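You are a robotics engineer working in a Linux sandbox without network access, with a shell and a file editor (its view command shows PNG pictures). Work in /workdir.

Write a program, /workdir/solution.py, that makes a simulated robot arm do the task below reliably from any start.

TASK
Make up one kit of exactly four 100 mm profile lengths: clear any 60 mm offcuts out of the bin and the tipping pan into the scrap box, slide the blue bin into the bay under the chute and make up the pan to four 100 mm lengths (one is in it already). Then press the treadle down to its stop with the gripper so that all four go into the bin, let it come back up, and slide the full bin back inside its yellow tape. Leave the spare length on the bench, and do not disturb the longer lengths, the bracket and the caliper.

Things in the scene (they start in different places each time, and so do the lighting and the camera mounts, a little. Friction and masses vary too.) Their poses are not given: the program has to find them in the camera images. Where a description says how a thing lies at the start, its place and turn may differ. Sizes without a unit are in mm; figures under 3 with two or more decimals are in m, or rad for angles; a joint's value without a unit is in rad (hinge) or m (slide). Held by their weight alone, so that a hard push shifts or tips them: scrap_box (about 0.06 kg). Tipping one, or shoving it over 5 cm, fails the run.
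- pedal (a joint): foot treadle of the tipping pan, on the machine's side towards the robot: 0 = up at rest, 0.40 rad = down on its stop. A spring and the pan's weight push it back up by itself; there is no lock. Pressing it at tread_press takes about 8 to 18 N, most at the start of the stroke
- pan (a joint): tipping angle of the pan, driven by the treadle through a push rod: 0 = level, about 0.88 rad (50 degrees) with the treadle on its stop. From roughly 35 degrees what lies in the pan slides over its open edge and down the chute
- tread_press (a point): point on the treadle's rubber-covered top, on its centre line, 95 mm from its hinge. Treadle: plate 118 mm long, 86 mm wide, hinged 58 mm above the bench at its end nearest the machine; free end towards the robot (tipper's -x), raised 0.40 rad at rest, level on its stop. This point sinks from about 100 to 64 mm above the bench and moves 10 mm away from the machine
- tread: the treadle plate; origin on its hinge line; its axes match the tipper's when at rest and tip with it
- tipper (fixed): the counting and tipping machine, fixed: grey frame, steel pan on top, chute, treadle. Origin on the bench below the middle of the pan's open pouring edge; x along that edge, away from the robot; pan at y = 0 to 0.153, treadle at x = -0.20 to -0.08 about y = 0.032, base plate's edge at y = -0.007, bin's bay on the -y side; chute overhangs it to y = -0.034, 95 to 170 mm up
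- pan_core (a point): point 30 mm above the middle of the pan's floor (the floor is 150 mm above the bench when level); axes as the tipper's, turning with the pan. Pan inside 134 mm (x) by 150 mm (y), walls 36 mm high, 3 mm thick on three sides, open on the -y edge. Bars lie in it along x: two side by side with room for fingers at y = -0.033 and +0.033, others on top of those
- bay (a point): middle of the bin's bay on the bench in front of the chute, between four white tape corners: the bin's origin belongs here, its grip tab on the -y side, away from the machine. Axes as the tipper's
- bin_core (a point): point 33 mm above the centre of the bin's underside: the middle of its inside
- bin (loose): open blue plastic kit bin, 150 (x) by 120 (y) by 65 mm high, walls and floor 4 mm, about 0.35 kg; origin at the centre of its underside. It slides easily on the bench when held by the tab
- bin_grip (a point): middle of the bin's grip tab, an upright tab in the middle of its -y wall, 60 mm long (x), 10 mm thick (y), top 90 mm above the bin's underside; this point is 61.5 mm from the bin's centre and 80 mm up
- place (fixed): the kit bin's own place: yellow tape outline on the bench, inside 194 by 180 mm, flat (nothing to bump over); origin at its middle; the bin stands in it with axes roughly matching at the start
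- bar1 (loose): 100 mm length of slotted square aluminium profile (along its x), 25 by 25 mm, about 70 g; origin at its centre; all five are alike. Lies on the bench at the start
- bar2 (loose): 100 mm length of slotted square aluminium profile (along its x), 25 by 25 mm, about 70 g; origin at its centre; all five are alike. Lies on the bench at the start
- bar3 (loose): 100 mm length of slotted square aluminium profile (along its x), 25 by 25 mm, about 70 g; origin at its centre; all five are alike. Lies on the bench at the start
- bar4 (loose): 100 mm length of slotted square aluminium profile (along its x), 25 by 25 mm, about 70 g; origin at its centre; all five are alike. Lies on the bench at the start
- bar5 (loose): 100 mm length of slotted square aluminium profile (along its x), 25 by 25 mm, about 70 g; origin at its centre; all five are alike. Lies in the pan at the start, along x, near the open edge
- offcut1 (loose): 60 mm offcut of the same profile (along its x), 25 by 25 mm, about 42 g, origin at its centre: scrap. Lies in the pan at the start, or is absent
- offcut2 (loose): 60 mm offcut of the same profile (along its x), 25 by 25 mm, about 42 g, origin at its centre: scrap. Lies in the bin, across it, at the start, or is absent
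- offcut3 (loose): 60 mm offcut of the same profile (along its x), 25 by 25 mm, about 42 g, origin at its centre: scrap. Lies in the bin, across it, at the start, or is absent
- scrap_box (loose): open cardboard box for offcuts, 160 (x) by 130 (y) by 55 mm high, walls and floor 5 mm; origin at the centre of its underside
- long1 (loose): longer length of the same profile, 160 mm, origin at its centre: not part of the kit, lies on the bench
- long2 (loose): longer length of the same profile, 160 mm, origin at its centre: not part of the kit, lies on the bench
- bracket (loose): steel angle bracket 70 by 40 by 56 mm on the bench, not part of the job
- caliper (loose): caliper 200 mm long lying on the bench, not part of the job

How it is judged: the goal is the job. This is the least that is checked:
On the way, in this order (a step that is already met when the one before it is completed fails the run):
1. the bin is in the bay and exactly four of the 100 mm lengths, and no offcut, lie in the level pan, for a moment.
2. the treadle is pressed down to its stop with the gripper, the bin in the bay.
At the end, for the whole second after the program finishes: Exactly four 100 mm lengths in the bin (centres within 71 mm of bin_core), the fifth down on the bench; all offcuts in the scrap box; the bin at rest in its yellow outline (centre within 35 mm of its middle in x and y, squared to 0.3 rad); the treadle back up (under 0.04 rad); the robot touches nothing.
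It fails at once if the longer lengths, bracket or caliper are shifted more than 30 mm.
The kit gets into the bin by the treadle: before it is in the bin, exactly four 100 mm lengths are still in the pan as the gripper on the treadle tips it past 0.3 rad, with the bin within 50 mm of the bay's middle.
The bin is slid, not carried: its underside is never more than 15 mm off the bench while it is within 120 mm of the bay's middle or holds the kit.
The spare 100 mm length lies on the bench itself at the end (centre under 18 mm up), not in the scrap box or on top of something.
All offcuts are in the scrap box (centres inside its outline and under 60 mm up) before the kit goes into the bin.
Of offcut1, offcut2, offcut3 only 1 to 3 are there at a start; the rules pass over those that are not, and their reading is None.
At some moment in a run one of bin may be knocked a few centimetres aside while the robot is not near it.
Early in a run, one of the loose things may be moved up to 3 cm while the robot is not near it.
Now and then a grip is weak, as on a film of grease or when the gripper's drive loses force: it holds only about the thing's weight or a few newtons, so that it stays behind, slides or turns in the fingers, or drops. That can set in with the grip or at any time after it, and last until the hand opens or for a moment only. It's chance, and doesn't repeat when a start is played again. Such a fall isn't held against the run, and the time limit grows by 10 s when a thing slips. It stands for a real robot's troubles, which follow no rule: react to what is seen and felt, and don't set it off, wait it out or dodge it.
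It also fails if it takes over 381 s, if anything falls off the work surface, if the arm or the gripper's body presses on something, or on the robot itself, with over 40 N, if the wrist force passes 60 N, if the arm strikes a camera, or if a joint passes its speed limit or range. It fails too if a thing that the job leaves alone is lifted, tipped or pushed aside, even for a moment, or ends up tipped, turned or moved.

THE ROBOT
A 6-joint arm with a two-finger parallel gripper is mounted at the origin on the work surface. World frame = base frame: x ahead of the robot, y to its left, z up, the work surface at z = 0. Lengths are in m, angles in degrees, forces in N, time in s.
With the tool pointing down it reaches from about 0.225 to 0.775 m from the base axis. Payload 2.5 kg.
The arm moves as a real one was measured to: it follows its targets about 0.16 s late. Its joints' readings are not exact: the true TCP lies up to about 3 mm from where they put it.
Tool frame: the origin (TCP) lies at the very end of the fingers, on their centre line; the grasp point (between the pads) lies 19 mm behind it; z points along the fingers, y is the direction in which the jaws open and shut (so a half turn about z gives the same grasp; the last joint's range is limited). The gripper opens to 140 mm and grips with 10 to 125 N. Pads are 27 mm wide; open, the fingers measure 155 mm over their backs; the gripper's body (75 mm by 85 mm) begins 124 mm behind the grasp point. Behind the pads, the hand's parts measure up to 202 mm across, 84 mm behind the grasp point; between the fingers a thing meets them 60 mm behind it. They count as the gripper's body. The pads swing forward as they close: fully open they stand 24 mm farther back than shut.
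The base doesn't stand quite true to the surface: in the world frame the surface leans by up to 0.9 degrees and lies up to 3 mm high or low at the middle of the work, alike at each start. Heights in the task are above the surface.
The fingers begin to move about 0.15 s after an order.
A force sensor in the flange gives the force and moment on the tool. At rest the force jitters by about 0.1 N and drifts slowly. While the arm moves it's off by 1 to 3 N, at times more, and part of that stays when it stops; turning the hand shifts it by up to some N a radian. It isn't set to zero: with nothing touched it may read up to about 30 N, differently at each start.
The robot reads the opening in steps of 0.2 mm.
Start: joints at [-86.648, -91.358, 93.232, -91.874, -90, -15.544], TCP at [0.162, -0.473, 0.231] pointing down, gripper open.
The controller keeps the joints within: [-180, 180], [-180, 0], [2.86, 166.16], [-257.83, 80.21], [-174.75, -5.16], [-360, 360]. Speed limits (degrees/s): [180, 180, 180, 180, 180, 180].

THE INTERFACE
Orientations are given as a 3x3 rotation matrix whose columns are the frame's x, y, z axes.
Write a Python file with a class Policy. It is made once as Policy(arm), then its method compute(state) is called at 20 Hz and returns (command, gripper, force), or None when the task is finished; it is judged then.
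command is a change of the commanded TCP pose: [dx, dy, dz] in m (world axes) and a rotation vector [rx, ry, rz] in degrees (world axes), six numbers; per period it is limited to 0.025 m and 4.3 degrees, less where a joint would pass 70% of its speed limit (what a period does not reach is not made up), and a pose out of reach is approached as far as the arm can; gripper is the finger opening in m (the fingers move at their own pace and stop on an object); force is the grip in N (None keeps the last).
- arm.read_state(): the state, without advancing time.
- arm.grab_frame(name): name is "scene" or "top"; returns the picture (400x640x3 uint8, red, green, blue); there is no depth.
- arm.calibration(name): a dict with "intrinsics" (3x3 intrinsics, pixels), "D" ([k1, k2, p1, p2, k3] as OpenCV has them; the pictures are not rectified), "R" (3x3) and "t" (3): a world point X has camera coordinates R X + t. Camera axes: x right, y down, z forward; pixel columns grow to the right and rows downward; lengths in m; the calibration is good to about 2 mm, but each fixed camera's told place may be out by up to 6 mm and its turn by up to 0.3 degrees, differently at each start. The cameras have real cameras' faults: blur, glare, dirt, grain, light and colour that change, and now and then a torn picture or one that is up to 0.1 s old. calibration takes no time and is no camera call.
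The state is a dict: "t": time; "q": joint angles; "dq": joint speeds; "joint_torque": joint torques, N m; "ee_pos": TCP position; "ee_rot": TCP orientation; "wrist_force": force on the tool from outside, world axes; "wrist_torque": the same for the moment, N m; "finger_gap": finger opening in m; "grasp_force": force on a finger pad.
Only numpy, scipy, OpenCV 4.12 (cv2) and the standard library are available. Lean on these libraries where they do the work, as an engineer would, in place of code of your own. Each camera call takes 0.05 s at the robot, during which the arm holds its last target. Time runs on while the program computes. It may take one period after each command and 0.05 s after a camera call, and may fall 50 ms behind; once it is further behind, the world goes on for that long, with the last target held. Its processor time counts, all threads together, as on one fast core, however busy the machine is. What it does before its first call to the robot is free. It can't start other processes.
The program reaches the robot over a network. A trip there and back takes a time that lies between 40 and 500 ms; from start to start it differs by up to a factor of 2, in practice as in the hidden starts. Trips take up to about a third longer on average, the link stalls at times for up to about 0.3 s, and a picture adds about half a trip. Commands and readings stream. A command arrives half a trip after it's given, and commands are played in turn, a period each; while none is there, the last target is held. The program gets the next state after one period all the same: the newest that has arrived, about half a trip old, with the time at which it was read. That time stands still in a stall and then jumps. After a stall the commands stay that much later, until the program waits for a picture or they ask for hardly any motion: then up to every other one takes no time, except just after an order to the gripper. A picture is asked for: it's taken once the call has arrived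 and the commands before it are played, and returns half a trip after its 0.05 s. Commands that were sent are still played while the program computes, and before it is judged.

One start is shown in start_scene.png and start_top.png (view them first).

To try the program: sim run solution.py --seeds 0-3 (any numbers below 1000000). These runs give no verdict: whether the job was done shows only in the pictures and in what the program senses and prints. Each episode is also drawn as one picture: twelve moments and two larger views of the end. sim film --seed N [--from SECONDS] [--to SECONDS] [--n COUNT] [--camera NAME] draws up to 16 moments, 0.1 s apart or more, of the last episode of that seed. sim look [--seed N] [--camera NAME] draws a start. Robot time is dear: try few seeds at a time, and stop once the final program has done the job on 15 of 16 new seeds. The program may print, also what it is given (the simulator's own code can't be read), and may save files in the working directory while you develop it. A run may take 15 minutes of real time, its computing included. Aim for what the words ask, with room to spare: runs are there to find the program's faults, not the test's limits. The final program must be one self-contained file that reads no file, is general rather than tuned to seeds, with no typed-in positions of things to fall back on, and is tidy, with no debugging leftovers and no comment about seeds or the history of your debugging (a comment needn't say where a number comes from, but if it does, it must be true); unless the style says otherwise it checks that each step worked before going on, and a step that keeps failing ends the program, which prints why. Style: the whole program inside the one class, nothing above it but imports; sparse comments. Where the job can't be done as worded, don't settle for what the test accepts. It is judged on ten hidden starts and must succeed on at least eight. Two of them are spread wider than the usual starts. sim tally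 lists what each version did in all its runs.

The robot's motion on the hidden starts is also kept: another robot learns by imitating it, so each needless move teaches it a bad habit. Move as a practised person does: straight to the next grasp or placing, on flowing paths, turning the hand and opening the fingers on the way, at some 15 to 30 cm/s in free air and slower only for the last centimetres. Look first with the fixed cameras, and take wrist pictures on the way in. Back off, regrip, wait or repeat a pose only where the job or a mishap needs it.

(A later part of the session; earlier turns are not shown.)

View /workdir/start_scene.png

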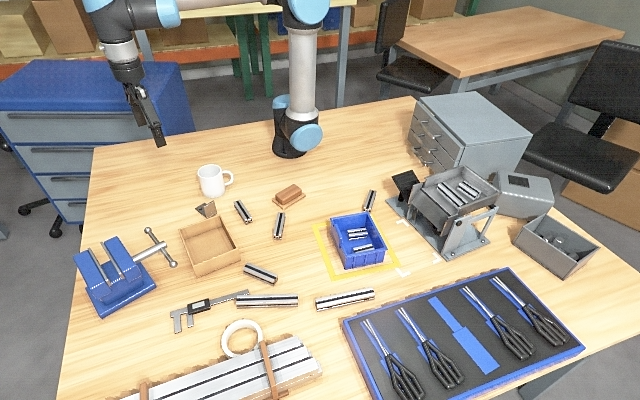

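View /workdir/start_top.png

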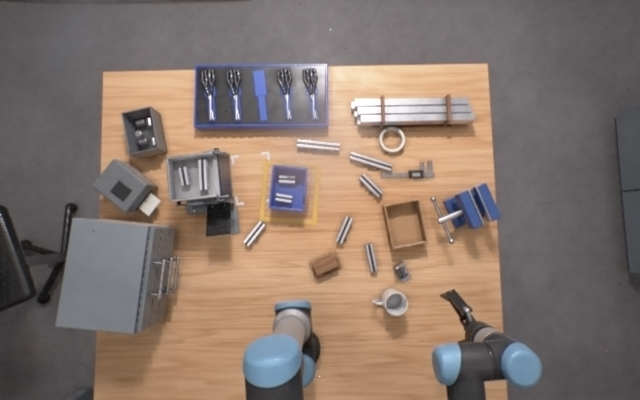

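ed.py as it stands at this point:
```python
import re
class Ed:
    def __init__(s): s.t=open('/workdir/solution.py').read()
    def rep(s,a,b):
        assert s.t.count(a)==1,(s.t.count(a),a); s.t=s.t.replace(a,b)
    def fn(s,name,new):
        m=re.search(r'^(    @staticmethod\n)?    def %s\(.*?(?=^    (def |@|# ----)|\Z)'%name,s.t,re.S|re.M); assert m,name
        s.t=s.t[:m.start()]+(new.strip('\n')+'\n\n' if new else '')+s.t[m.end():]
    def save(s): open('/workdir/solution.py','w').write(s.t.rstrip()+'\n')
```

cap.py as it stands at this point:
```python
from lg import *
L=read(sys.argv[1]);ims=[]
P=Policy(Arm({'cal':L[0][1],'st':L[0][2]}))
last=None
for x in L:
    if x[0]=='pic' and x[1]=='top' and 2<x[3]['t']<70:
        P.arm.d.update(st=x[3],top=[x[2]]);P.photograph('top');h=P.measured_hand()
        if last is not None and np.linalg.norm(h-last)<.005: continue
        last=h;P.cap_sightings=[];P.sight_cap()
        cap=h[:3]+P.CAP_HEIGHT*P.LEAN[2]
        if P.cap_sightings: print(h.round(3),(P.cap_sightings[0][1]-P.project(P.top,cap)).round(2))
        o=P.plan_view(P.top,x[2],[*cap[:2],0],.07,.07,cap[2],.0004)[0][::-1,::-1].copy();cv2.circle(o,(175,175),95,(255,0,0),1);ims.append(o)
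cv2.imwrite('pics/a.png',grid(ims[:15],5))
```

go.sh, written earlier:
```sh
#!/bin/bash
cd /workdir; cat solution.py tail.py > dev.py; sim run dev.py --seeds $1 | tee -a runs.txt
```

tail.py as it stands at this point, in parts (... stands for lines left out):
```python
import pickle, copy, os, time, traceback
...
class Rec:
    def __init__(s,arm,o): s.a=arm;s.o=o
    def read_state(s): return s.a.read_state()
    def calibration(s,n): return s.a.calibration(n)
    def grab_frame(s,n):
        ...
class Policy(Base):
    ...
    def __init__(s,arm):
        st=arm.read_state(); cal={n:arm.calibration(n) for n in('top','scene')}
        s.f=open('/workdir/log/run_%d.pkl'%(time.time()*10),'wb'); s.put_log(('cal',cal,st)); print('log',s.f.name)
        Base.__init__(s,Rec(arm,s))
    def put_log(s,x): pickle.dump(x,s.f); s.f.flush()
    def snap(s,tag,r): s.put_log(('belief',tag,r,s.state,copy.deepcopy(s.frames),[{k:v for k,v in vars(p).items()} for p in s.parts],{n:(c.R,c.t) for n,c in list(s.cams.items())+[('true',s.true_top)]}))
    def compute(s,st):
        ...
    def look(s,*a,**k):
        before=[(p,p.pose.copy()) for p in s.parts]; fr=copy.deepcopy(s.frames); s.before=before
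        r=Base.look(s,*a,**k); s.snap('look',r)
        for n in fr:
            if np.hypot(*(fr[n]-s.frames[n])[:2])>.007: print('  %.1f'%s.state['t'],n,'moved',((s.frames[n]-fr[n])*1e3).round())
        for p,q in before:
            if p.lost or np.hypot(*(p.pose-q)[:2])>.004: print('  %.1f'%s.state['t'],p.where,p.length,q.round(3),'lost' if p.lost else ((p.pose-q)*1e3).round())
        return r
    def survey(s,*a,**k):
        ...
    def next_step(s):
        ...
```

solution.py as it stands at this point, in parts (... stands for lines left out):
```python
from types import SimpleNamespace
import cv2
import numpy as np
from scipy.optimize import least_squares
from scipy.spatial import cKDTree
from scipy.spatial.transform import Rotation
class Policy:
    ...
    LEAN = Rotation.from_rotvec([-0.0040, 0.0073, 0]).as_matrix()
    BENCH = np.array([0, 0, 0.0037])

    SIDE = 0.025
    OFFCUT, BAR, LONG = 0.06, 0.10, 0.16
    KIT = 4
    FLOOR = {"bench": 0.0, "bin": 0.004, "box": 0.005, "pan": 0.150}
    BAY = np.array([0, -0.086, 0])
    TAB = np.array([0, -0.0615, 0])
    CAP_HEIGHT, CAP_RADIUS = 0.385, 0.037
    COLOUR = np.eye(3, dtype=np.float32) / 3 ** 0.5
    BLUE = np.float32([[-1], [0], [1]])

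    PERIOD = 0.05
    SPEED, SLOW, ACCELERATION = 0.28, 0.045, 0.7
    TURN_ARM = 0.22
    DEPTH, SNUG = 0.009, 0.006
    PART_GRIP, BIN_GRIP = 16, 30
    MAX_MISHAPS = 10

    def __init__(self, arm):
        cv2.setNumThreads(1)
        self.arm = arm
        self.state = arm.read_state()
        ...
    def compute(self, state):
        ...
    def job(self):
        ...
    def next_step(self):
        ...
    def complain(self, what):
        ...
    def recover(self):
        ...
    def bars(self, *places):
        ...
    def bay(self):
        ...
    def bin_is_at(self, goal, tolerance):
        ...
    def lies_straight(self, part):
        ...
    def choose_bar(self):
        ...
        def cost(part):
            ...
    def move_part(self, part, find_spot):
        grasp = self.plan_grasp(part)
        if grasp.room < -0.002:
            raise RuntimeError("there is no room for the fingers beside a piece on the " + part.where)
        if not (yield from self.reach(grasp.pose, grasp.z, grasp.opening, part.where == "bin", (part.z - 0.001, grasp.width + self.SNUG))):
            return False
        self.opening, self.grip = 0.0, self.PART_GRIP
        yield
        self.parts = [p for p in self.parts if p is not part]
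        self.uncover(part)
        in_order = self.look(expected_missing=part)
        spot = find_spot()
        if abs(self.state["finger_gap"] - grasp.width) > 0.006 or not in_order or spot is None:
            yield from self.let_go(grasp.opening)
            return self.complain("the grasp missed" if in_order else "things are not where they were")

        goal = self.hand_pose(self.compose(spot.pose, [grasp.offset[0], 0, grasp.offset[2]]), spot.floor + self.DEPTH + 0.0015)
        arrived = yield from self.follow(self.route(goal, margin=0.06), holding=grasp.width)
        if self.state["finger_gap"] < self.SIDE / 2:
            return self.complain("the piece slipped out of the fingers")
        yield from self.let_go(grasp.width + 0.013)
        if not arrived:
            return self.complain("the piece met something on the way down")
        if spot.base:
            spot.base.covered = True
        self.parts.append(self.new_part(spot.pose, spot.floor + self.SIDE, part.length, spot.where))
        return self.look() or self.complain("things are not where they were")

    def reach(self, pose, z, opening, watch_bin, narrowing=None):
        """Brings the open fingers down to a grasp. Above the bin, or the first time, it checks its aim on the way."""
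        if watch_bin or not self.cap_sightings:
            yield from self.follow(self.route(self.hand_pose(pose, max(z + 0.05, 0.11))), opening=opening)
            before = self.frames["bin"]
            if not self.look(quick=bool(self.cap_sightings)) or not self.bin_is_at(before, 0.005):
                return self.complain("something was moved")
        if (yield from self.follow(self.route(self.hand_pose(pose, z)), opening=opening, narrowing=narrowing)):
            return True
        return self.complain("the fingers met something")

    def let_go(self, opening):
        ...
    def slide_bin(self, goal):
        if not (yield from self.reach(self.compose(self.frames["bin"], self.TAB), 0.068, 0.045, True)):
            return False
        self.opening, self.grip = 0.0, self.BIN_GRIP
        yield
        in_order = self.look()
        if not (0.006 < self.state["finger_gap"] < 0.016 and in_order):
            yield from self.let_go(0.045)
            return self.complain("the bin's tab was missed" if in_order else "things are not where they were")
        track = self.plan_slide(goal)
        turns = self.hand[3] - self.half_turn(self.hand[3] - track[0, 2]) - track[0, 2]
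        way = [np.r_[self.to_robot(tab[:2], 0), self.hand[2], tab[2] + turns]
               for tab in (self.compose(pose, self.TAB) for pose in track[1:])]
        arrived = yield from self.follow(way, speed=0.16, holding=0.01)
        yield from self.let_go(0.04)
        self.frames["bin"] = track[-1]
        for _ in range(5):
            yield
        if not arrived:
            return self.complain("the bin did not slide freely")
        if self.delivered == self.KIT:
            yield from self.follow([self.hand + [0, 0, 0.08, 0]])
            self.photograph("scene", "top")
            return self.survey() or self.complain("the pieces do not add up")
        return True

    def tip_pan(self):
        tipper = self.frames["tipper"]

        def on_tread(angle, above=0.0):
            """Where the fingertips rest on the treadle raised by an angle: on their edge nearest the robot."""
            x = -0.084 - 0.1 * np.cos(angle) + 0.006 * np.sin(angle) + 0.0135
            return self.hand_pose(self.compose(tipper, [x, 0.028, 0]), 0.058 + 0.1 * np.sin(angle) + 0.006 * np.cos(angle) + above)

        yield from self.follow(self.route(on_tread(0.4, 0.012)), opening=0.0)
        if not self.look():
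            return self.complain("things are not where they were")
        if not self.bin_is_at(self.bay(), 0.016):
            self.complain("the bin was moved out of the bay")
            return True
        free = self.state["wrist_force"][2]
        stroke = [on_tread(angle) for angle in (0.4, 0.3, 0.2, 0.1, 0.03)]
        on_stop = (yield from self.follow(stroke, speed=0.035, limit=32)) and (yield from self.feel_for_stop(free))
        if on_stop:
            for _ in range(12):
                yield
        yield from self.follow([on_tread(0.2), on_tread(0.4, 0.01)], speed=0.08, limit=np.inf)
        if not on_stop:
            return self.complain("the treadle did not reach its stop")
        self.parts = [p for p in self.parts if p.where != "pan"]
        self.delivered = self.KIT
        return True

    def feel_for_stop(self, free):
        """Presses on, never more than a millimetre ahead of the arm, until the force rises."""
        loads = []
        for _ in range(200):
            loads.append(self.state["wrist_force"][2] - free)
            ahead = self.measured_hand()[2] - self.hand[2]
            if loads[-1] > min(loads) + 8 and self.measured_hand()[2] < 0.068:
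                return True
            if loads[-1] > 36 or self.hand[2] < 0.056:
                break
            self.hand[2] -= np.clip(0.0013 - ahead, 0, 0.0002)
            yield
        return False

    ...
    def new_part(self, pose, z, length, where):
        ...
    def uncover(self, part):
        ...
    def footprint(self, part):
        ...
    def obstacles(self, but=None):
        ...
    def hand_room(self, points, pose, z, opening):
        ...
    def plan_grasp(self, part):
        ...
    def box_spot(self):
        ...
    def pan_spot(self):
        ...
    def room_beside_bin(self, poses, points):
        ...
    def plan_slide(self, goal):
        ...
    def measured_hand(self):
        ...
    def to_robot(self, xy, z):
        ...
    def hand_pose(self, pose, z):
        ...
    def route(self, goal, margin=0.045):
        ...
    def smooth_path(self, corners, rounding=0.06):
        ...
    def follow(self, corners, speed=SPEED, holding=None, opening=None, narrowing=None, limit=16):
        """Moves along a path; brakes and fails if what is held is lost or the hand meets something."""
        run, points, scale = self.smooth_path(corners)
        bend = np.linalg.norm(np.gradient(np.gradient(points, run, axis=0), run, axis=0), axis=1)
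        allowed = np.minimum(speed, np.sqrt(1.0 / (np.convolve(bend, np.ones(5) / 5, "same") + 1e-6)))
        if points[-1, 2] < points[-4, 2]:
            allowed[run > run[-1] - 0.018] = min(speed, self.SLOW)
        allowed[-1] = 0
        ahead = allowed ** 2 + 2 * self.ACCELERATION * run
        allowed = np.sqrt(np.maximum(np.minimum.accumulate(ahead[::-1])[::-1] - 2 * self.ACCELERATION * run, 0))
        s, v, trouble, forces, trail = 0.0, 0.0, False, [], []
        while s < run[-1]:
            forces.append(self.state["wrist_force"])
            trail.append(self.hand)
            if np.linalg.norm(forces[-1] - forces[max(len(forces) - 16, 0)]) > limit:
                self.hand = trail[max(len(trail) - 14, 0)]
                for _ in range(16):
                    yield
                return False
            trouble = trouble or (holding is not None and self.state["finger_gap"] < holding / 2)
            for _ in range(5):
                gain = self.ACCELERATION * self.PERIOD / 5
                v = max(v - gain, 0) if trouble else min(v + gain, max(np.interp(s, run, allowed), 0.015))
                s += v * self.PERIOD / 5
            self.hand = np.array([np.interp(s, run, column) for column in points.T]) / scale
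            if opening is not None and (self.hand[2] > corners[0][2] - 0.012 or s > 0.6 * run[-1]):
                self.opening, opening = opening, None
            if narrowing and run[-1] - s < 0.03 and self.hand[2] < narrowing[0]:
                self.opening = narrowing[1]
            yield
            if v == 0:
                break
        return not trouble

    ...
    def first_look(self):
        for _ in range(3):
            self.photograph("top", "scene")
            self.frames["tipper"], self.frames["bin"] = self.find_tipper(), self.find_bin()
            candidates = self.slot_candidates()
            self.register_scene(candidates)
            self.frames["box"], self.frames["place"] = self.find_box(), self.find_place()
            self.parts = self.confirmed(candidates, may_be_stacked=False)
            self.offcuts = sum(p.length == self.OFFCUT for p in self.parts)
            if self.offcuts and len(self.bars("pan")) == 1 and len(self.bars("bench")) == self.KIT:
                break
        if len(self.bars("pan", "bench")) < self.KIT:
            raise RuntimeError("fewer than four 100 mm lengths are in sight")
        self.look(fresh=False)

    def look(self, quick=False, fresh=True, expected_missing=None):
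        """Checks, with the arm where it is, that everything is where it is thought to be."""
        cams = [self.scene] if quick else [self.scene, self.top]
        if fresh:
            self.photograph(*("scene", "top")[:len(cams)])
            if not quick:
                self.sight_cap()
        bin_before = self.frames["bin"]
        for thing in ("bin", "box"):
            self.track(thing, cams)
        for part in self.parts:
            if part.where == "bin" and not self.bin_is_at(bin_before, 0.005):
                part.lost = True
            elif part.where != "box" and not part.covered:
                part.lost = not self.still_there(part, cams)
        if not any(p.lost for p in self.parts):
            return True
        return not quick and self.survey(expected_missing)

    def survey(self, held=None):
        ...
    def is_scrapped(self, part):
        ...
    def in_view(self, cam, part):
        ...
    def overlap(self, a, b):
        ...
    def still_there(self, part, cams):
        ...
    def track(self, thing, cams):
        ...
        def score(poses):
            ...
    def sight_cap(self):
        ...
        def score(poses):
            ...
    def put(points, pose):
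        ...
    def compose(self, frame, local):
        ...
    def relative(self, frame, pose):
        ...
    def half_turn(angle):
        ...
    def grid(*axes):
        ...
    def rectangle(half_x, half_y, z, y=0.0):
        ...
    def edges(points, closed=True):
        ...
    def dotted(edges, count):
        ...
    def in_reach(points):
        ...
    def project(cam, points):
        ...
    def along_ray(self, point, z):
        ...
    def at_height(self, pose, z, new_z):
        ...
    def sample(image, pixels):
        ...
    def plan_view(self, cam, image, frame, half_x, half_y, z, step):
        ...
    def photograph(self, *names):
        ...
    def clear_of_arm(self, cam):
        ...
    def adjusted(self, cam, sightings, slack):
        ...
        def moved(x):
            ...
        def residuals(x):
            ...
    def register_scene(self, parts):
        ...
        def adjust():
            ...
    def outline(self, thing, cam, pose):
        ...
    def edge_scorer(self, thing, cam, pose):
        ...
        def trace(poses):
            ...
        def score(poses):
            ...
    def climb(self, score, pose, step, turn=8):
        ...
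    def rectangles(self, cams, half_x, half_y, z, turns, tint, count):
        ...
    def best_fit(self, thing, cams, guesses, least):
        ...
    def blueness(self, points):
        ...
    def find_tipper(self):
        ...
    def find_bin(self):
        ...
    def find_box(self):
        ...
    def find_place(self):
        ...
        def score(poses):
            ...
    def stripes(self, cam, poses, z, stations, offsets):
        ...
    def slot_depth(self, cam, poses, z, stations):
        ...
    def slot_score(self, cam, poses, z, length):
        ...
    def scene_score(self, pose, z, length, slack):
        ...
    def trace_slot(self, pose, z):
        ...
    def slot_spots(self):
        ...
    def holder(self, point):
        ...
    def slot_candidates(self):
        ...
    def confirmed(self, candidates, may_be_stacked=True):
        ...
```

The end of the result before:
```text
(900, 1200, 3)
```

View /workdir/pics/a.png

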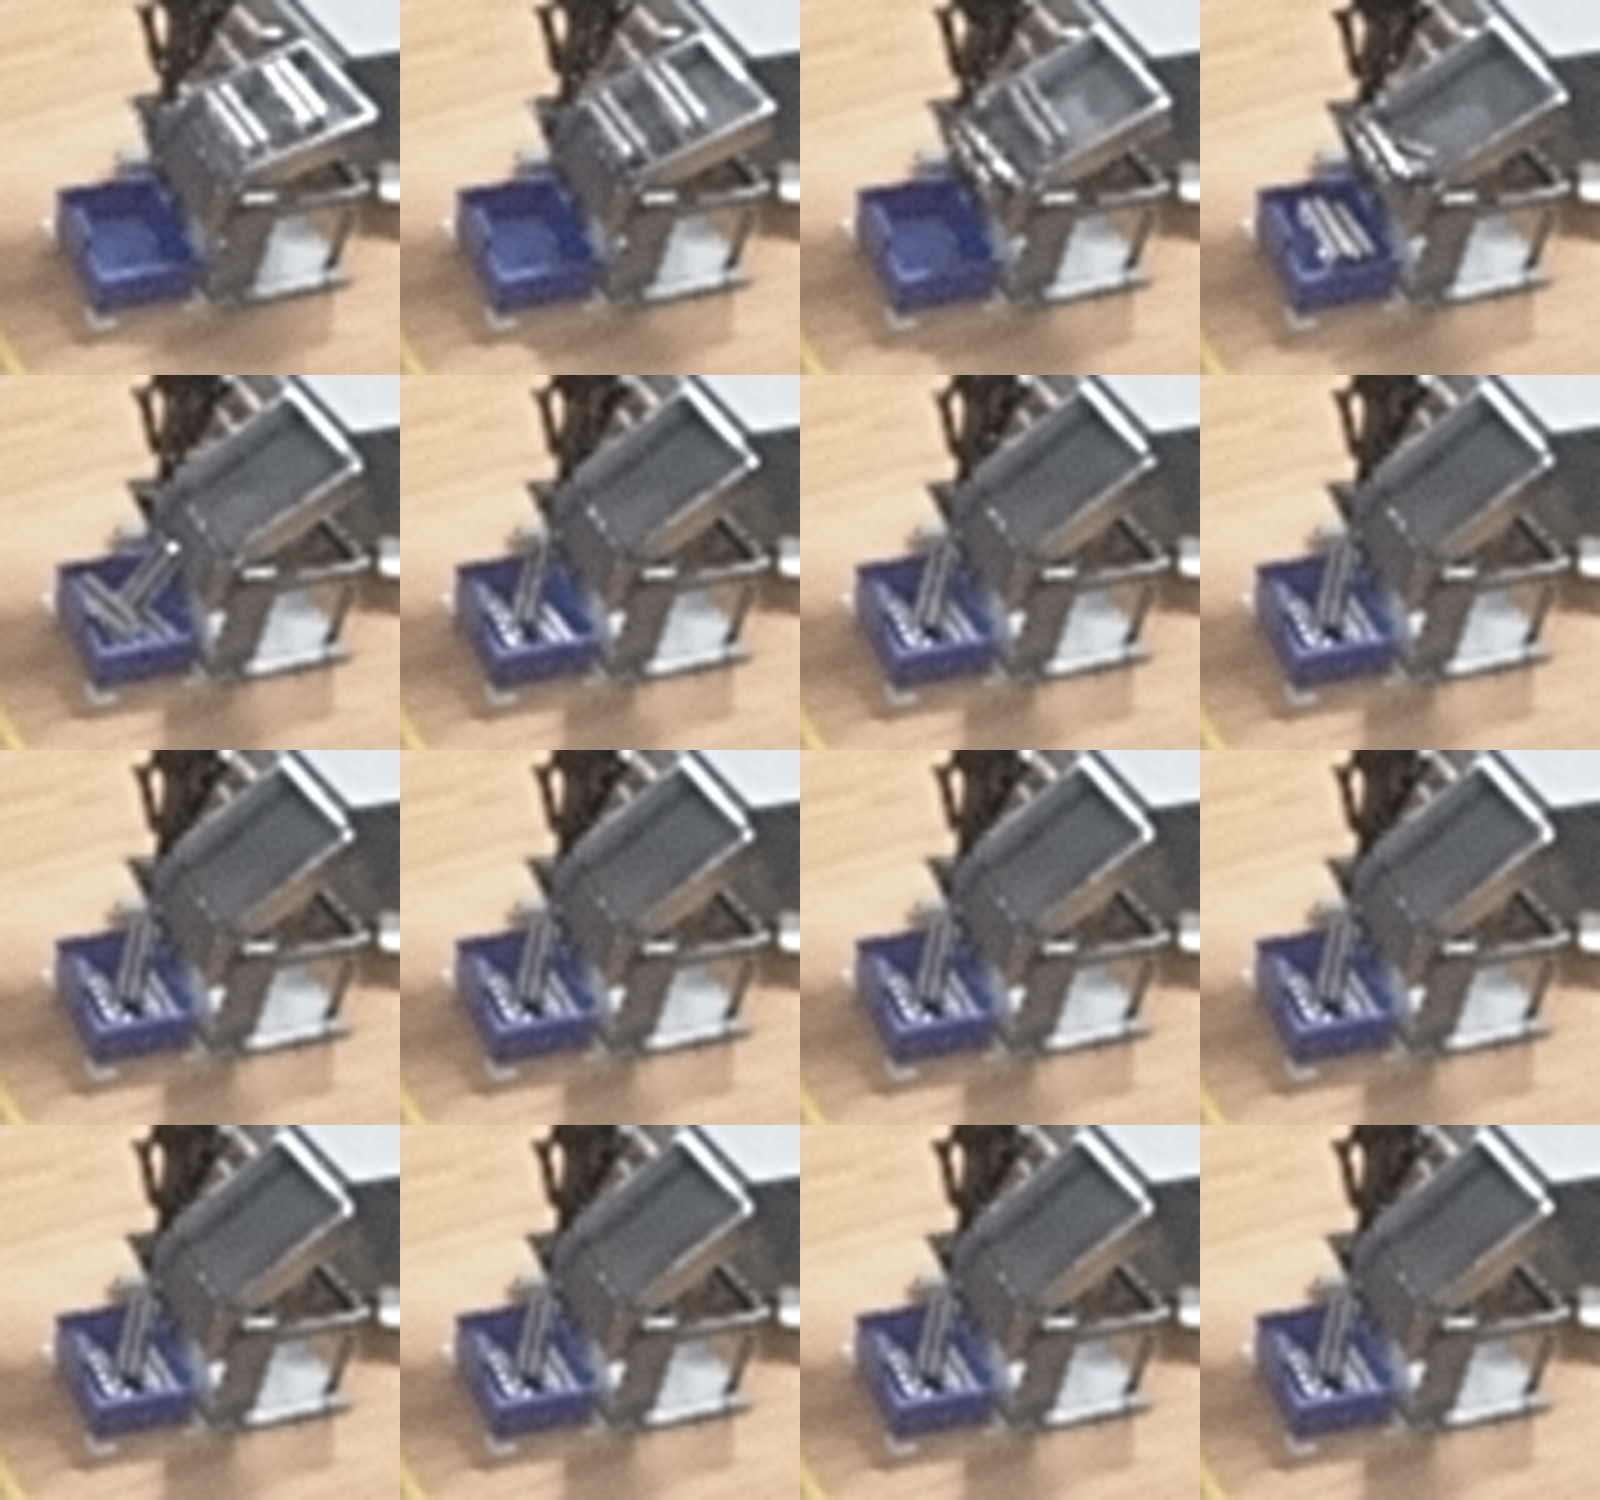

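```bash
cd /workdir; python3 - <<'E'
from ed import Ed
e=Ed()
e.rep("speed=0.035, limit=32","speed=0.022, limit=32")
e.rep("(0.4, 0.3, 0.2, 0.1, 0.03)","(0.4, 0.3, 0.2, 0.1, 0.01)")
e.rep("0.068, 0.045, True","0.071, 0.036, True")
e.rep("self.let_go(0.045)","self.let_go(0.036)")
e.rep("self.let_go(0.04)","self.let_go(0.03)")
e.rep("0.385, 0.037","0.388, 0.037")
e.rep("np.clip(0.0013 - ahead","np.clip(0.0015 - ahead")
e.save()
s=open('tail.py').read()
s=s.replace("            if p.lost or","""            if p.where=='pan' and getattr(p,'fresh',0) and (p.pose!=q).any(): p.fresh=0; print('    placed err',(s.relative(q,p.pose)[:2]*1e3).round(1))
            if p.lost or""")
s+='''    def new_part(s,*a):
        p=Base.new_part(s,*a); p.fresh=s.state['t']>5 and s.opening<.05; return p
    def feel_for_stop(s,free):
        t=s.state['t']; r=yield from Base.feel_for_stop(s,free); print('    stop',r,s.measured_hand()[2].round(4),round(s.state['t']-t,1),(s.state['wrist_force'][2]-free).round(1)); return r
'''
open('tail.py','w').write(s)
E
time ./go.sh 1-4
```

```text
seed 1: stopped at 68.57 s: the force at the wrist passed 60 N (68.57 s, 2.6 s of it while the program computed)
  peaks (forces smoothed over 0.04 s; joint_speed as a share of its limit): {'wrist_N': 60.86, 'joint_speed': 0.28}
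  printed:
    log /workdir/log/run_17992182612.pkl
    0.5 move_part ('pan', 0.06, [0.546, 0.328, 0.107]) cal [-0.  0.]
    12.4 move_part ('bench', 0.1, [0.415, 0.079, 2.215]) cal [ 9.3 -9.6]
    17.4 s: the piece met something on the way down
      21.0 survey True box60 ben100 ben100 ben100 ben100 pan100 ben160 ben160
    21.0 move_part ('bench', 0.1, [0.418, 0.078, 2.209]) cal [10.8 -9.7]
        placed err [-1.  0.]
    26.6 s: the piece met something on the way down
      30.3 survey True box60 ben100 ben100 ben100 ben100 pan100 ben160 ben160
    30.3 move_part ('bench', 0.1, [0.42, 0.082, 2.199]) cal [11.2 -9.4]
        placed err [-1.  0.]
    35.5 s: the piece met something on the way down
      39.2 survey True box60 ben100 ben100 ben100 ben100 pan100 ben160 ben160
    39.2 move_part ('bench', 0.1, [0.423, 0.085, 2.194]) cal [11.4 -9.3]
      43.4 bin moved [-30. -37. -30.]
        placed err [-1.  0.]
    47.0 move_part ('bench', 0.1, [0.412, -0.097, 2.259]) cal [11.5 -9.2]
        placed err [ 0. -1.]
    54.7 move_part ('bench', 0.1, [0.435, -0.239, -0.078]) cal [11.5 -9.5]
      58.9 survey False box60 ben100 pan100 pan100 ben160 ben160
      58.9 pan 0.1 [0.538 0.324 0.105] lost
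    59.2 s: things are not where they were
      62.2 survey False box60 ben100 ben100 pan100 pan100 ben160 ben160
      63.0 survey False box60 ben100 ben100 pan100 pan100 ben160 ben160
      63.8 survey False box60 ben100 ben100 pan100 pan100 ben160 ben160
    63.8 s: a piece cannot be seen; going on with the rest
    63.8 move_part ('pan', 0.1, [0.574, 0.337, 0.147]) cal [11.4 -9.9]
seed 2: ran (77.78 s, 1.37 s of it while the program computed)
  peaks (forces smoothed over 0.04 s; joint_speed as a share of its limit): {'wrist_N': 27.5, 'joint_speed': 0.3}
  printed:
    log /workdir/log/run_17992182612.pkl
    0.5 move_part ('bin', 0.06, [0.645, 0.014, 1.349]) cal [0. 0.]
    10.9 move_part ('pan', 0.06, [0.579, 0.37, -0.092]) cal [-2.5 -2.1]
    21.1 move_part ('bench', 0.1, [0.476, 0.145, 2.92]) cal [-2.4 -2.6]
    29.1 move_part ('bench', 0.1, [0.491, -0.106, 2.578]) cal [-2.6 -3. ]
        placed err [-1.   0.8]
    37.0 move_part ('bench', 0.1, [0.466, -0.197, 0.222]) cal [-2.1 -3.4]
        placed err [-2.   0.4]
    45.4 slide_bin  cal [-2.2 -4. ]
        placed err [ 0.  -0.9]
    51.1 tip_pan  cal [-2.2 -4. ]
      54.1 bin moved [ 40. -31.  18.]
    54.1 s: the bin was moved out of the bay
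    54.1 slide_bin  cal [-2.2 -4.1]
    59.3 tip_pan  cal [-2.1 -4. ]
        stop True 0.0604 3.1 16.4
    69.2 slide_bin  cal [-2.1 -4. ]
      76.2 survey True box60 box60 ben100 ben160 ben160
    Done: the kit is in the bin and the bin is in its place.
seed 3: ran (93.55 s, 1.77 s of it while the program computed)
  peaks (forces smoothed over 0.04 s; joint_speed as a share of its limit): {'wrist_N': 31.06, 'joint_speed': 0.36}
  printed:
    log /workdir/log/run_17992182612.pkl
    0.5 move_part ('bin', 0.06, [0.672, -0.142, 1.596]) cal [ 0. -0.]
    10.1 move_part ('pan', 0.06, [0.56, 0.308, 0.041]) cal [-0.7 -0.1]
    19.9 move_part ('bench', 0.1, [0.46, 0.054, 2.249]) cal [-0.6 -0.6]
    27.3 move_part ('bench', 0.1, [0.471, -0.132, 1.551]) cal [-0.  -0.3]
        placed err [-1.  -1.6]
    35.4 move_part ('bench', 0.1, [0.39, -0.207, 1.221]) cal [-0.  -0.6]
      39.6 bin moved [-40.  -4. -18.]
        placed err [ 6. -2.]
      39.6 pan 0.1 [0.577 0.306 0.035] [ 6. -2. 10.]
    40.9 s: the piece met something on the way down
      44.7 survey True box60 box60 ben100 ben100 pan100^ pan100 pan100 ben160 ben160
    44.7 move_part ('bench', 0.1, [0.393, -0.207, 1.232]) cal [-0.2 -0.9]
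        placed err [ 0. -0.]
        placed err [ 0. -0.]
    49.3 s: the piece met something on the way down
      52.1 survey True box60 box60 ben100 ben100 pan100^ pan100 pan100 ben160 ben160
    52.1 move_part ('bench', 0.1, [0.396, -0.209, 1.222]) cal [-0.3 -1. ]
        placed err [ 0. -0.]
        placed err [0. 0.]
    56.7 s: the piece met something on the way down
      59.6 survey True box60 box60 ben100 ben100 pan100^ pan100 pan100 ben160 ben160
    59.6 move_part ('bench', 0.1, [0.399, -0.21, 1.217]) cal [-0.4 -1.2]
        placed err [ 0. -0.]
        placed err [0. 0.]
    67.2 slide_bin  cal [-0.5 -1.3]
        placed err [ 6.  -2.4]
      71.8 pan 0.1 [0.577 0.237 0.118] [ 6. -2.  0.]
    74.1 tip_pan  cal [-0.5 -1.3]
        stop True 0.0606 2.9 17.0
    83.9 slide_bin  cal [-0.5 -1.2]
      91.9 survey True box60 box60 ben100 ben160 ben160
    Done: the kit is in the bin and the bin is in its place.
seed 4: stopped at 6.59 s: the force at the wrist passed 60 N (6.59 s, 0.9 s of it while the program computed)
  peaks (forces smoothed over 0.04 s; joint_speed as a share of its limit): {'wrist_N': 61.04, 'joint_speed': 0.26}
  printed:
    log /workdir/log/run_17992182612.pkl
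    0.6 move_part ('bin', 0.06, [0.611, -0.046, 1.382]) cal [0. 0.]
seed 1 drawn, picture: /workdir/pics/film_24_1.png
seed 2 drawn, picture: /workdir/pics/film_24_2.png
seed 3 drawn, picture: /workdir/pics/film_24_3.png
seed 4 drawn, picture: /workdir/pics/film_24_4.png
4 run

real	2m46.413s
user	0m0.048s
sys	0m0.032s
```

```bash
cd /workdir; rm log/run_17992182612*; python3 - <<'E'
from ed import Ed
e=Ed()
e.rep("""        self.opening, self.grip = 0.0, self.PART_GRIP
        yield
        self.parts = [p for p in self.parts if p is not part]
        self.uncover(part)
        in_order = self.look(expected_missing=part)
""","""        yield from self.take_hold(self.PART_GRIP)
        self.parts = [p for p in self.parts if p is not part]
        self.uncover(part)
        in_order = self.review(held=part)
""")
e.rep("""        self.opening, self.grip = 0.0, self.BIN_GRIP
        yield
        in_order = self.look()
""","""        yield from self.take_hold(self.BIN_GRIP)
        in_order = self.review()
""")
e.fn('let_go','''
    def take_hold(self, force):
        """Closes the fingers, taking the pictures while the arm settles and they close."""
        self.photograph("scene")
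        self.opening, self.grip = 0.0, force
        yield
        self.photograph("top")
        for _ in range(20):
            if self.state["grasp_force"] > 0.7 * force:
                break
            yield

    def let_go(self, opening):
        yield from self.pause(2)
        self.opening = opening
        yield from self.pause(2)

    @staticmethod
    def pause(periods):
        for _ in range(periods):
            yield
''')
e.rep("""        for _ in range(5):
            yield
        if not arrived""","""        yield from self.pause(3)
        if not arrived""")
e.rep("""            for _ in range(12):
                yield
""","""            yield from self.pause(6)
""")
e.rep("""                for _ in range(16):
                    yield
""","""                yield from self.pause(16)
""")
e.rep("""    def look(self, quick=False, fresh=True, expected_missing=None):
        \"\"\"Checks, with the arm where it is, that everything is where it is thought to be.\"\"\"
        cams = [self.scene] if quick else [self.scene, self.top]
        if fresh:
            self.photograph(*("scene", "top")[:len(cams)])
            if not quick:
                self.sight_cap()
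""","""    def look(self):
        self.photograph("scene", "top")
        return self.review()

    def glance(self):
        self.photograph("scene")
        return self.review(quick=True)

    def review(self, quick=False, held=None):
        \"\"\"Checks in the latest pictures that everything in view is where it is thought to be.\"\"\"
        cams = [self.scene] if quick else [self.scene, self.top]
        if not quick:
            self.sight_cap()
""")
e.rep("self.survey(expected_missing)","self.survey(held)")
e.rep("        self.look(fresh=False)","        self.review()")
e.rep("not self.look(quick=bool(self.cap_sightings)) or","not (self.glance() if self.cap_sightings else self.look()) or")
e.rep("PART_GRIP, BIN_GRIP = 16, 30","PART_GRIP, BIN_GRIP = 10, 30")
e.rep("(0.4, 0.3, 0.2, 0.1, 0.01)","(0.4, 0.3, 0.2, 0.1, -0.01)")
e.save()
s=open('tail.py').read()
s=s.replace("run_%d.pkl'%(time.time()*10)","run_%d_%04d.pkl'%(time.time()%1e5,abs(cal['top']['t'][0])*1e7%1e4)")
s=s.replace("def look(s","def review(s").replace("Base.look(s","Base.review(s")
open('tail.py','w').write(s)
E
cat solution.py tail.py > exp3.py; cat >> exp3.py <<'E'
    def box_spot(s):
        r=Base.box_spot(s); r.floor-=.0075; return r
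    def pan_spot(s):
        r=Base.pan_spot(s)
        if r: r.floor-=.0075
        return r
    def follow(s,*a,**k):
        k['limit']=99; return Base.follow(s,*a,**k)
    def choose_bar(s):
        if len(s.bars('pan'))>1: raise RuntimeError('end of experiment')
        return Base.choose_bar(s)
E
sim run exp3.py --seeds 1; sim run exp3.py --seeds 4
```

```text
seed 1: ran (19.94 s, 0.53 s of it while the program computed)
  peaks (forces smoothed over 0.04 s; joint_speed as a share of its limit): {'wrist_N': 40.31, 'joint_speed': 0.25}
  printed:
    log /workdir/log/run_18475_2813.pkl
    0.5 move_part ('pan', 0.06, [0.546, 0.328, 0.107]) cal [ 4.2 -5.1]
    11.0 move_part ('bench', 0.1, [0.415, 0.079, 2.215]) cal [ 8.9 -9.5]
    Giving up: end of experiment
seed 1 drawn, picture: /workdir/pics/film_25_1.png
1 run
seed 4: ran (27.37 s, 0.93 s of it while the program computed)
  peaks (forces smoothed over 0.04 s; joint_speed as a share of its limit): {'wrist_N': 36.46, 'joint_speed': 0.42}
  printed:
    log /workdir/log/run_18512_6672.pkl
    0.6 move_part ('bin', 0.06, [0.611, -0.046, 1.382]) cal [ 2.6 -4.6]
      10.7 bench 0.1 [ 0.547 -0.26   0.066] [ -6.  -3. -11.]
    10.7 move_part ('pan', 0.1, [0.588, 0.287, 2.229]) cal [ 6.7 -3.8]
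      15.6 survey True box60 ben100 ben100 ben100 ben100 ben160 ben160
      15.6 bench 0.1 [ 0.541 -0.263  0.055] lost
    18.7 move_part ('bench', 0.1, [0.412, 0.117, 2.503]) cal [ 6.4 -2.9]
        placed err [4. 4.]
      22.2 pan 0.1 [ 0.595  0.249 -0.105] [  4.   4. -10.]
    Giving up: end of experiment
seed 4 drawn, picture: /workdir/pics/film_26_4.png
1 run
```

```bash
cd /workdir; python3 lg.py tr 2813 13.4 15.6;python3 lg.py tr 2813 17.8 20; python3 lg.py tr 6672 5.5 7.8;  python3 lg.py ov 6672 4 10 15 22; cp pics/a.png pics/b.png; python3 cap.py 6672
```

View /workdir/pics/b.png

```text
13.44 [423.5  69.3  38.2] [426.6  52.5 103.5] [  1.6 -10.6  -4.8] 70 69.9 0.0
13.49 [423.5  69.3  32.2] [425.8  57.8  98.7] [  1.3 -10.7  -3.7] 70 69.9 0.0
13.53 [423.5  69.3  28.1] [425.4  60.6  94.4] [  2.8 -10.4  -5.1] 70 69.9 0.0
13.57 [423.5  69.3  25.6] [425.1  63.4  87.9] [  2.6 -10.7  -3.1] 70 69.9 0.0
13.61 [423.5  69.3  23.3] [424.8  65.4  80.3] [  2.7 -10.9  -4.5] 31 69.9 0.0
13.69 [423.5  69.3  21.1] [424.3  67.8  63.6] [  3.3 -10.8  -6.2] 31 69.9 0.0
13.73 [423.5  69.3  18.8] [424.1  68.4  55.7] [  3.  -10.3  -5.5] 31 69.9 0.0
13.78 [423.5  69.3  16.6] [423.8  68.8  47.1] [  2.3 -11.1  -5.4] 31 69.9 0.0
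13.84 [423.5  69.3  14.3] [423.6  69.1  39. ] [  2.8 -10.5  -6.7] 31 69.9 0.0
13.89 [423.5  69.3  12.1] [423.5  69.2  33.6] [  2.5 -11.5  -5.9] 31 69.9 0.0
13.94 [423.5  69.3  10. ] [423.4  69.3  29.5] [  2.7 -10.4  -5.4] 31 69.9 0.0
13.97 [423.5  69.3   9.2] [423.5  69.3  27.3] [  3.  -10.3  -4.6] 31 69.9 0.0
14.04 [423.5  69.3   9. ] [423.5  69.3  23.4] [  3.  -10.9  -4.5] 31 55.9 0.0
14.07 [423.5  69.3   9. ] [423.5  69.3  22.1] [  2.4 -10.9  -4.8] 0 49.6 0.0
14.45 [423.5  69.3   9. ] [423.4  69.3   9.5] [  2.  -10.3  -5.3] 0 31.1 0.0
14.78 [423.5  69.3  10. ] [423.6  69.3   9.1] [  2.1 -10.1  -3. ] 0 24.3 12.6
14.83 [423.5  69.3  12.8] [423.6  69.3   9.1] [  2.4 -10.2  -3.1] 0 24.3 12.4
14.89 [423.5  69.3  17.4] [423.6  69.3   9.1] [  2.4 -10.2  -3.3] 0 24.3 12.4
14.93 [423.5  69.3  23.7] [423.6  69.3   9.1] [  2.2 -10.   -3. ] 0 24.3 12.4
14.99 [423.5  69.3  31.7] [423.6  69.3   9.1] [  2.4 -10.   -3.1] 0 24.3 12.4
15.03 [423.5  69.3  41.5] [423.6  69.3   9.1] [  2.8 -10.6  -5.1] 0 24.3 12.3
15.09 [423.5  69.3  53.1] [423.4  69.3   9.6] [  2.5 -11.   -5.9] 0 24.3 12.2
15.14 [423.5  69.4  66.4] [423.3  69.4  10.8] [  2.6 -11.   -6.3] 0 24.3 12.2
15.19 [423.8  69.9  80.4] [423.2  69.4  13.1] [  2.6 -10.7  -7.8] 0 24.3 12.2
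15.24 [424.4  71.1  94.3] [423.2  69.4  16.9] [  3.  -10.3  -7.8] 0 24.3 12.2
15.29 [425.3  72.9 108. ] [423.2  69.4  22.3] [  1.9 -10.1  -7.7] 0 24.3 12.2
15.34 [426.6  75.4 121.5] [423.3  69.3  29.4] [  2.9 -11.2  -8. ] 0 24.3 12.2
15.39 [428.1  78.4 134.8] [423.5  69.3  38.2] [  3.2 -10.8  -6.8] 0 24.3 12.2
15.43 [429.9  82.  147.8] [423.6  69.3  45. ] [  2.9 -11.7  -5.9] 0 24.3 12.2
15.49 [432.   86.1 160.5] [424.   69.5  60.4] [  2.6 -11.2  -6.9] 0 24.3 12.2
15.53 [434.3  90.5 172.9] [424.4  69.9  71. ] [  2.2 -10.1  -6.6] 0 24.3 12.2
15.53 [436.6  95.2 185.2] [424.4  69.9  71. ] [  2.2 -10.1  -6.6] 0 24.3 12.2
17.83 [548.6 315.9 153. ] [548.6 315.9 164. ] [ 3.3 -6.1 -5.3] 0 24.3 12.2
17.89 [548.6 315.9 153. ] [548.6 315.9 161.2] [ 3.5 -6.1 -5.2] 38 24.3 12.2
17.92 [548.6 315.9 153. ] [548.6 315.9 160. ] [ 3.5 -6.5 -5.7] 38 24.3 12.2
17.99 [548.6 315.9 153. ] [549.1 316.1 158. ] [-2.4 -8.2 20.8] 38 24.3 14.6
5.54 [614.1 -50.5  25.6] [614.5 -50.6  79.3] [-14.6   0.1  -4.8] 31 39.0 0.0
5.58 [614.1 -50.5  23.3] [614.5 -50.6  71.2] [-13.7   1.4  -3.3] 31 39.0 0.0
5.64 [614.1 -50.5  21.1] [614.4 -50.6  60. ] [-14.1   1.3  -4. ] 31 39.0 0.0
5.68 [614.1 -50.5  18.8] [614.2 -50.5  52.7] [-13.8   0.6  -4.1] 31 39.0 0.0
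5.74 [614.1 -50.5  16.6] [614.1 -50.5  44. ] [-13.2  -0.5  -4. ] 31 39.0 0.0
5.79 [614.1 -50.5  14.3] [614.  -50.5  38.2] [-14.6   0.3  -3.7] 31 39.0 0.0
5.85 [614.1 -50.5  13.3] [614.  -50.5  33.1] [-15.   -0.   -4.6] 31 39.0 0.0
5.88 [614.1 -50.5  13. ] [614.  -50.5  30.7] [-15.4  -0.   -4.3] 31 34.9 0.0
5.93 [614.1 -50.5  13. ] [614.  -50.5  27.7] [-15.    0.1  -4.4] 0 31.1 0.0
6.37 [614.1 -50.5  14. ] [614.  -50.5  13.4] [-15.   -0.3  -3.3] 0 31.1 0.0
6.77 [614.1 -50.5  16.8] [614.1 -50.5  13.1] [-14.1  -0.1  -2.6] 0 24.3 12.5
6.82 [614.1 -50.5  21.4] [614.1 -50.5  13.1] [-14.2  -0.1  -2.7] 0 24.3 12.5
6.86 [614.1 -50.5  27.7] [614.1 -50.5  13.1] [-14.2  -0.1  -2.6] 0 24.3 12.5
6.91 [614.1 -50.5  35.7] [614.1 -50.5  13.1] [-14.3   0.1  -2.7] 0 24.3 12.5
6.94 [614.1 -50.5  45.5] [614.1 -50.5  13.1] [-14.2   0.   -2.5] 0 24.3 12.5
7.03 [614.1 -50.5  57.1] [614.  -50.5  13.2] [-14.5   0.2  -4. ] 0 24.3 12.4
7.08 [614.1 -50.5  70.4] [614.  -50.4  13.6] [-14.5  -0.1  -4.3] 0 24.3 12.4
7.12 [614.1 -50.5  84.4] [613.9 -50.4  14.9] [-14.   -0.   -5.8] 0 24.3 12.4
7.17 [613.9 -50.8  98.4] [613.8 -50.4  17.5] [-14.4   0.1  -5.5] 0 24.3 12.4
7.22 [613.1 -52.7 111.6] [613.9 -50.4  21.1] [-14.7  -0.   -5.4] 0 24.3 12.4
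7.28 [611.6 -56.3 122.7] [613.9 -50.4  25.5] [-14.3   0.4  -5.6] 0 24.3 12.4
7.31 [609.4 -61.5 131.7] [613.9 -50.4  29.3] [-13.2   0.3  -5.5] 0 24.3 12.4
7.36 [606.5 -68.3 138.8] [613.9 -50.4  36.5] [-13.6  -0.1  -5.9] 0 24.3 12.4
7.38 [603.  -76.7 144.3] [613.9 -50.4  40.9] [-14.9  -0.2  -6.4] 0 24.3 12.4
7.47 [598.7 -86.9 147.9] [614.1 -50.5  58.5] [-14.1   0.9  -5.5] 0 24.3 12.4
7.52 [593.6 -98.9 149.8] [614.3 -50.6  70.8] [-15.4  -0.1  -5.2] 0 24.3 12.4
7.57 [ 588.2 -111.6  150. ] [614.3 -51.1  83.8] [-14.1   0.1  -4.3] 0 24.3 12.4
7.62 [ 582.9 -124.4  150. ] [613.8 -52.6  98.7] [-13.8   1.5  -4. ] 0 24.3 12.4
7.67 [ 577.5 -137.1  149.9] [612.8 -55.2 110.5] [-13.2   2.3  -3.5] 0 24.3 12.4
7.72 [ 572.1 -149.8  149.7] [611.1 -59.2 120.8] [-13.4   1.4  -3.9] 0 24.3 12.4
7.77 [ 566.7 -162.6  149.2] [609.2 -63.6 128.2] [-13.5   0.2  -3.3] 0 24.3 12.4
4.8917
10.7333
15.5667
22.1833
[ 0.614 -0.051  0.013 -1.759] [-0.9   2.81]
[ 0.454 -0.429  0.008 -1.468] [-2.84  2.  ]
[ 0.595  0.284  0.159 -0.913] [0.53 2.31]
[ 0.601  0.247  0.153 -0.105] [0.54 2.3 ]
[ 0.418  0.115  0.009 -0.639] [-0.63  2.02]
[ 0.608  0.313  0.153 -0.105] [0.86 1.96]
```

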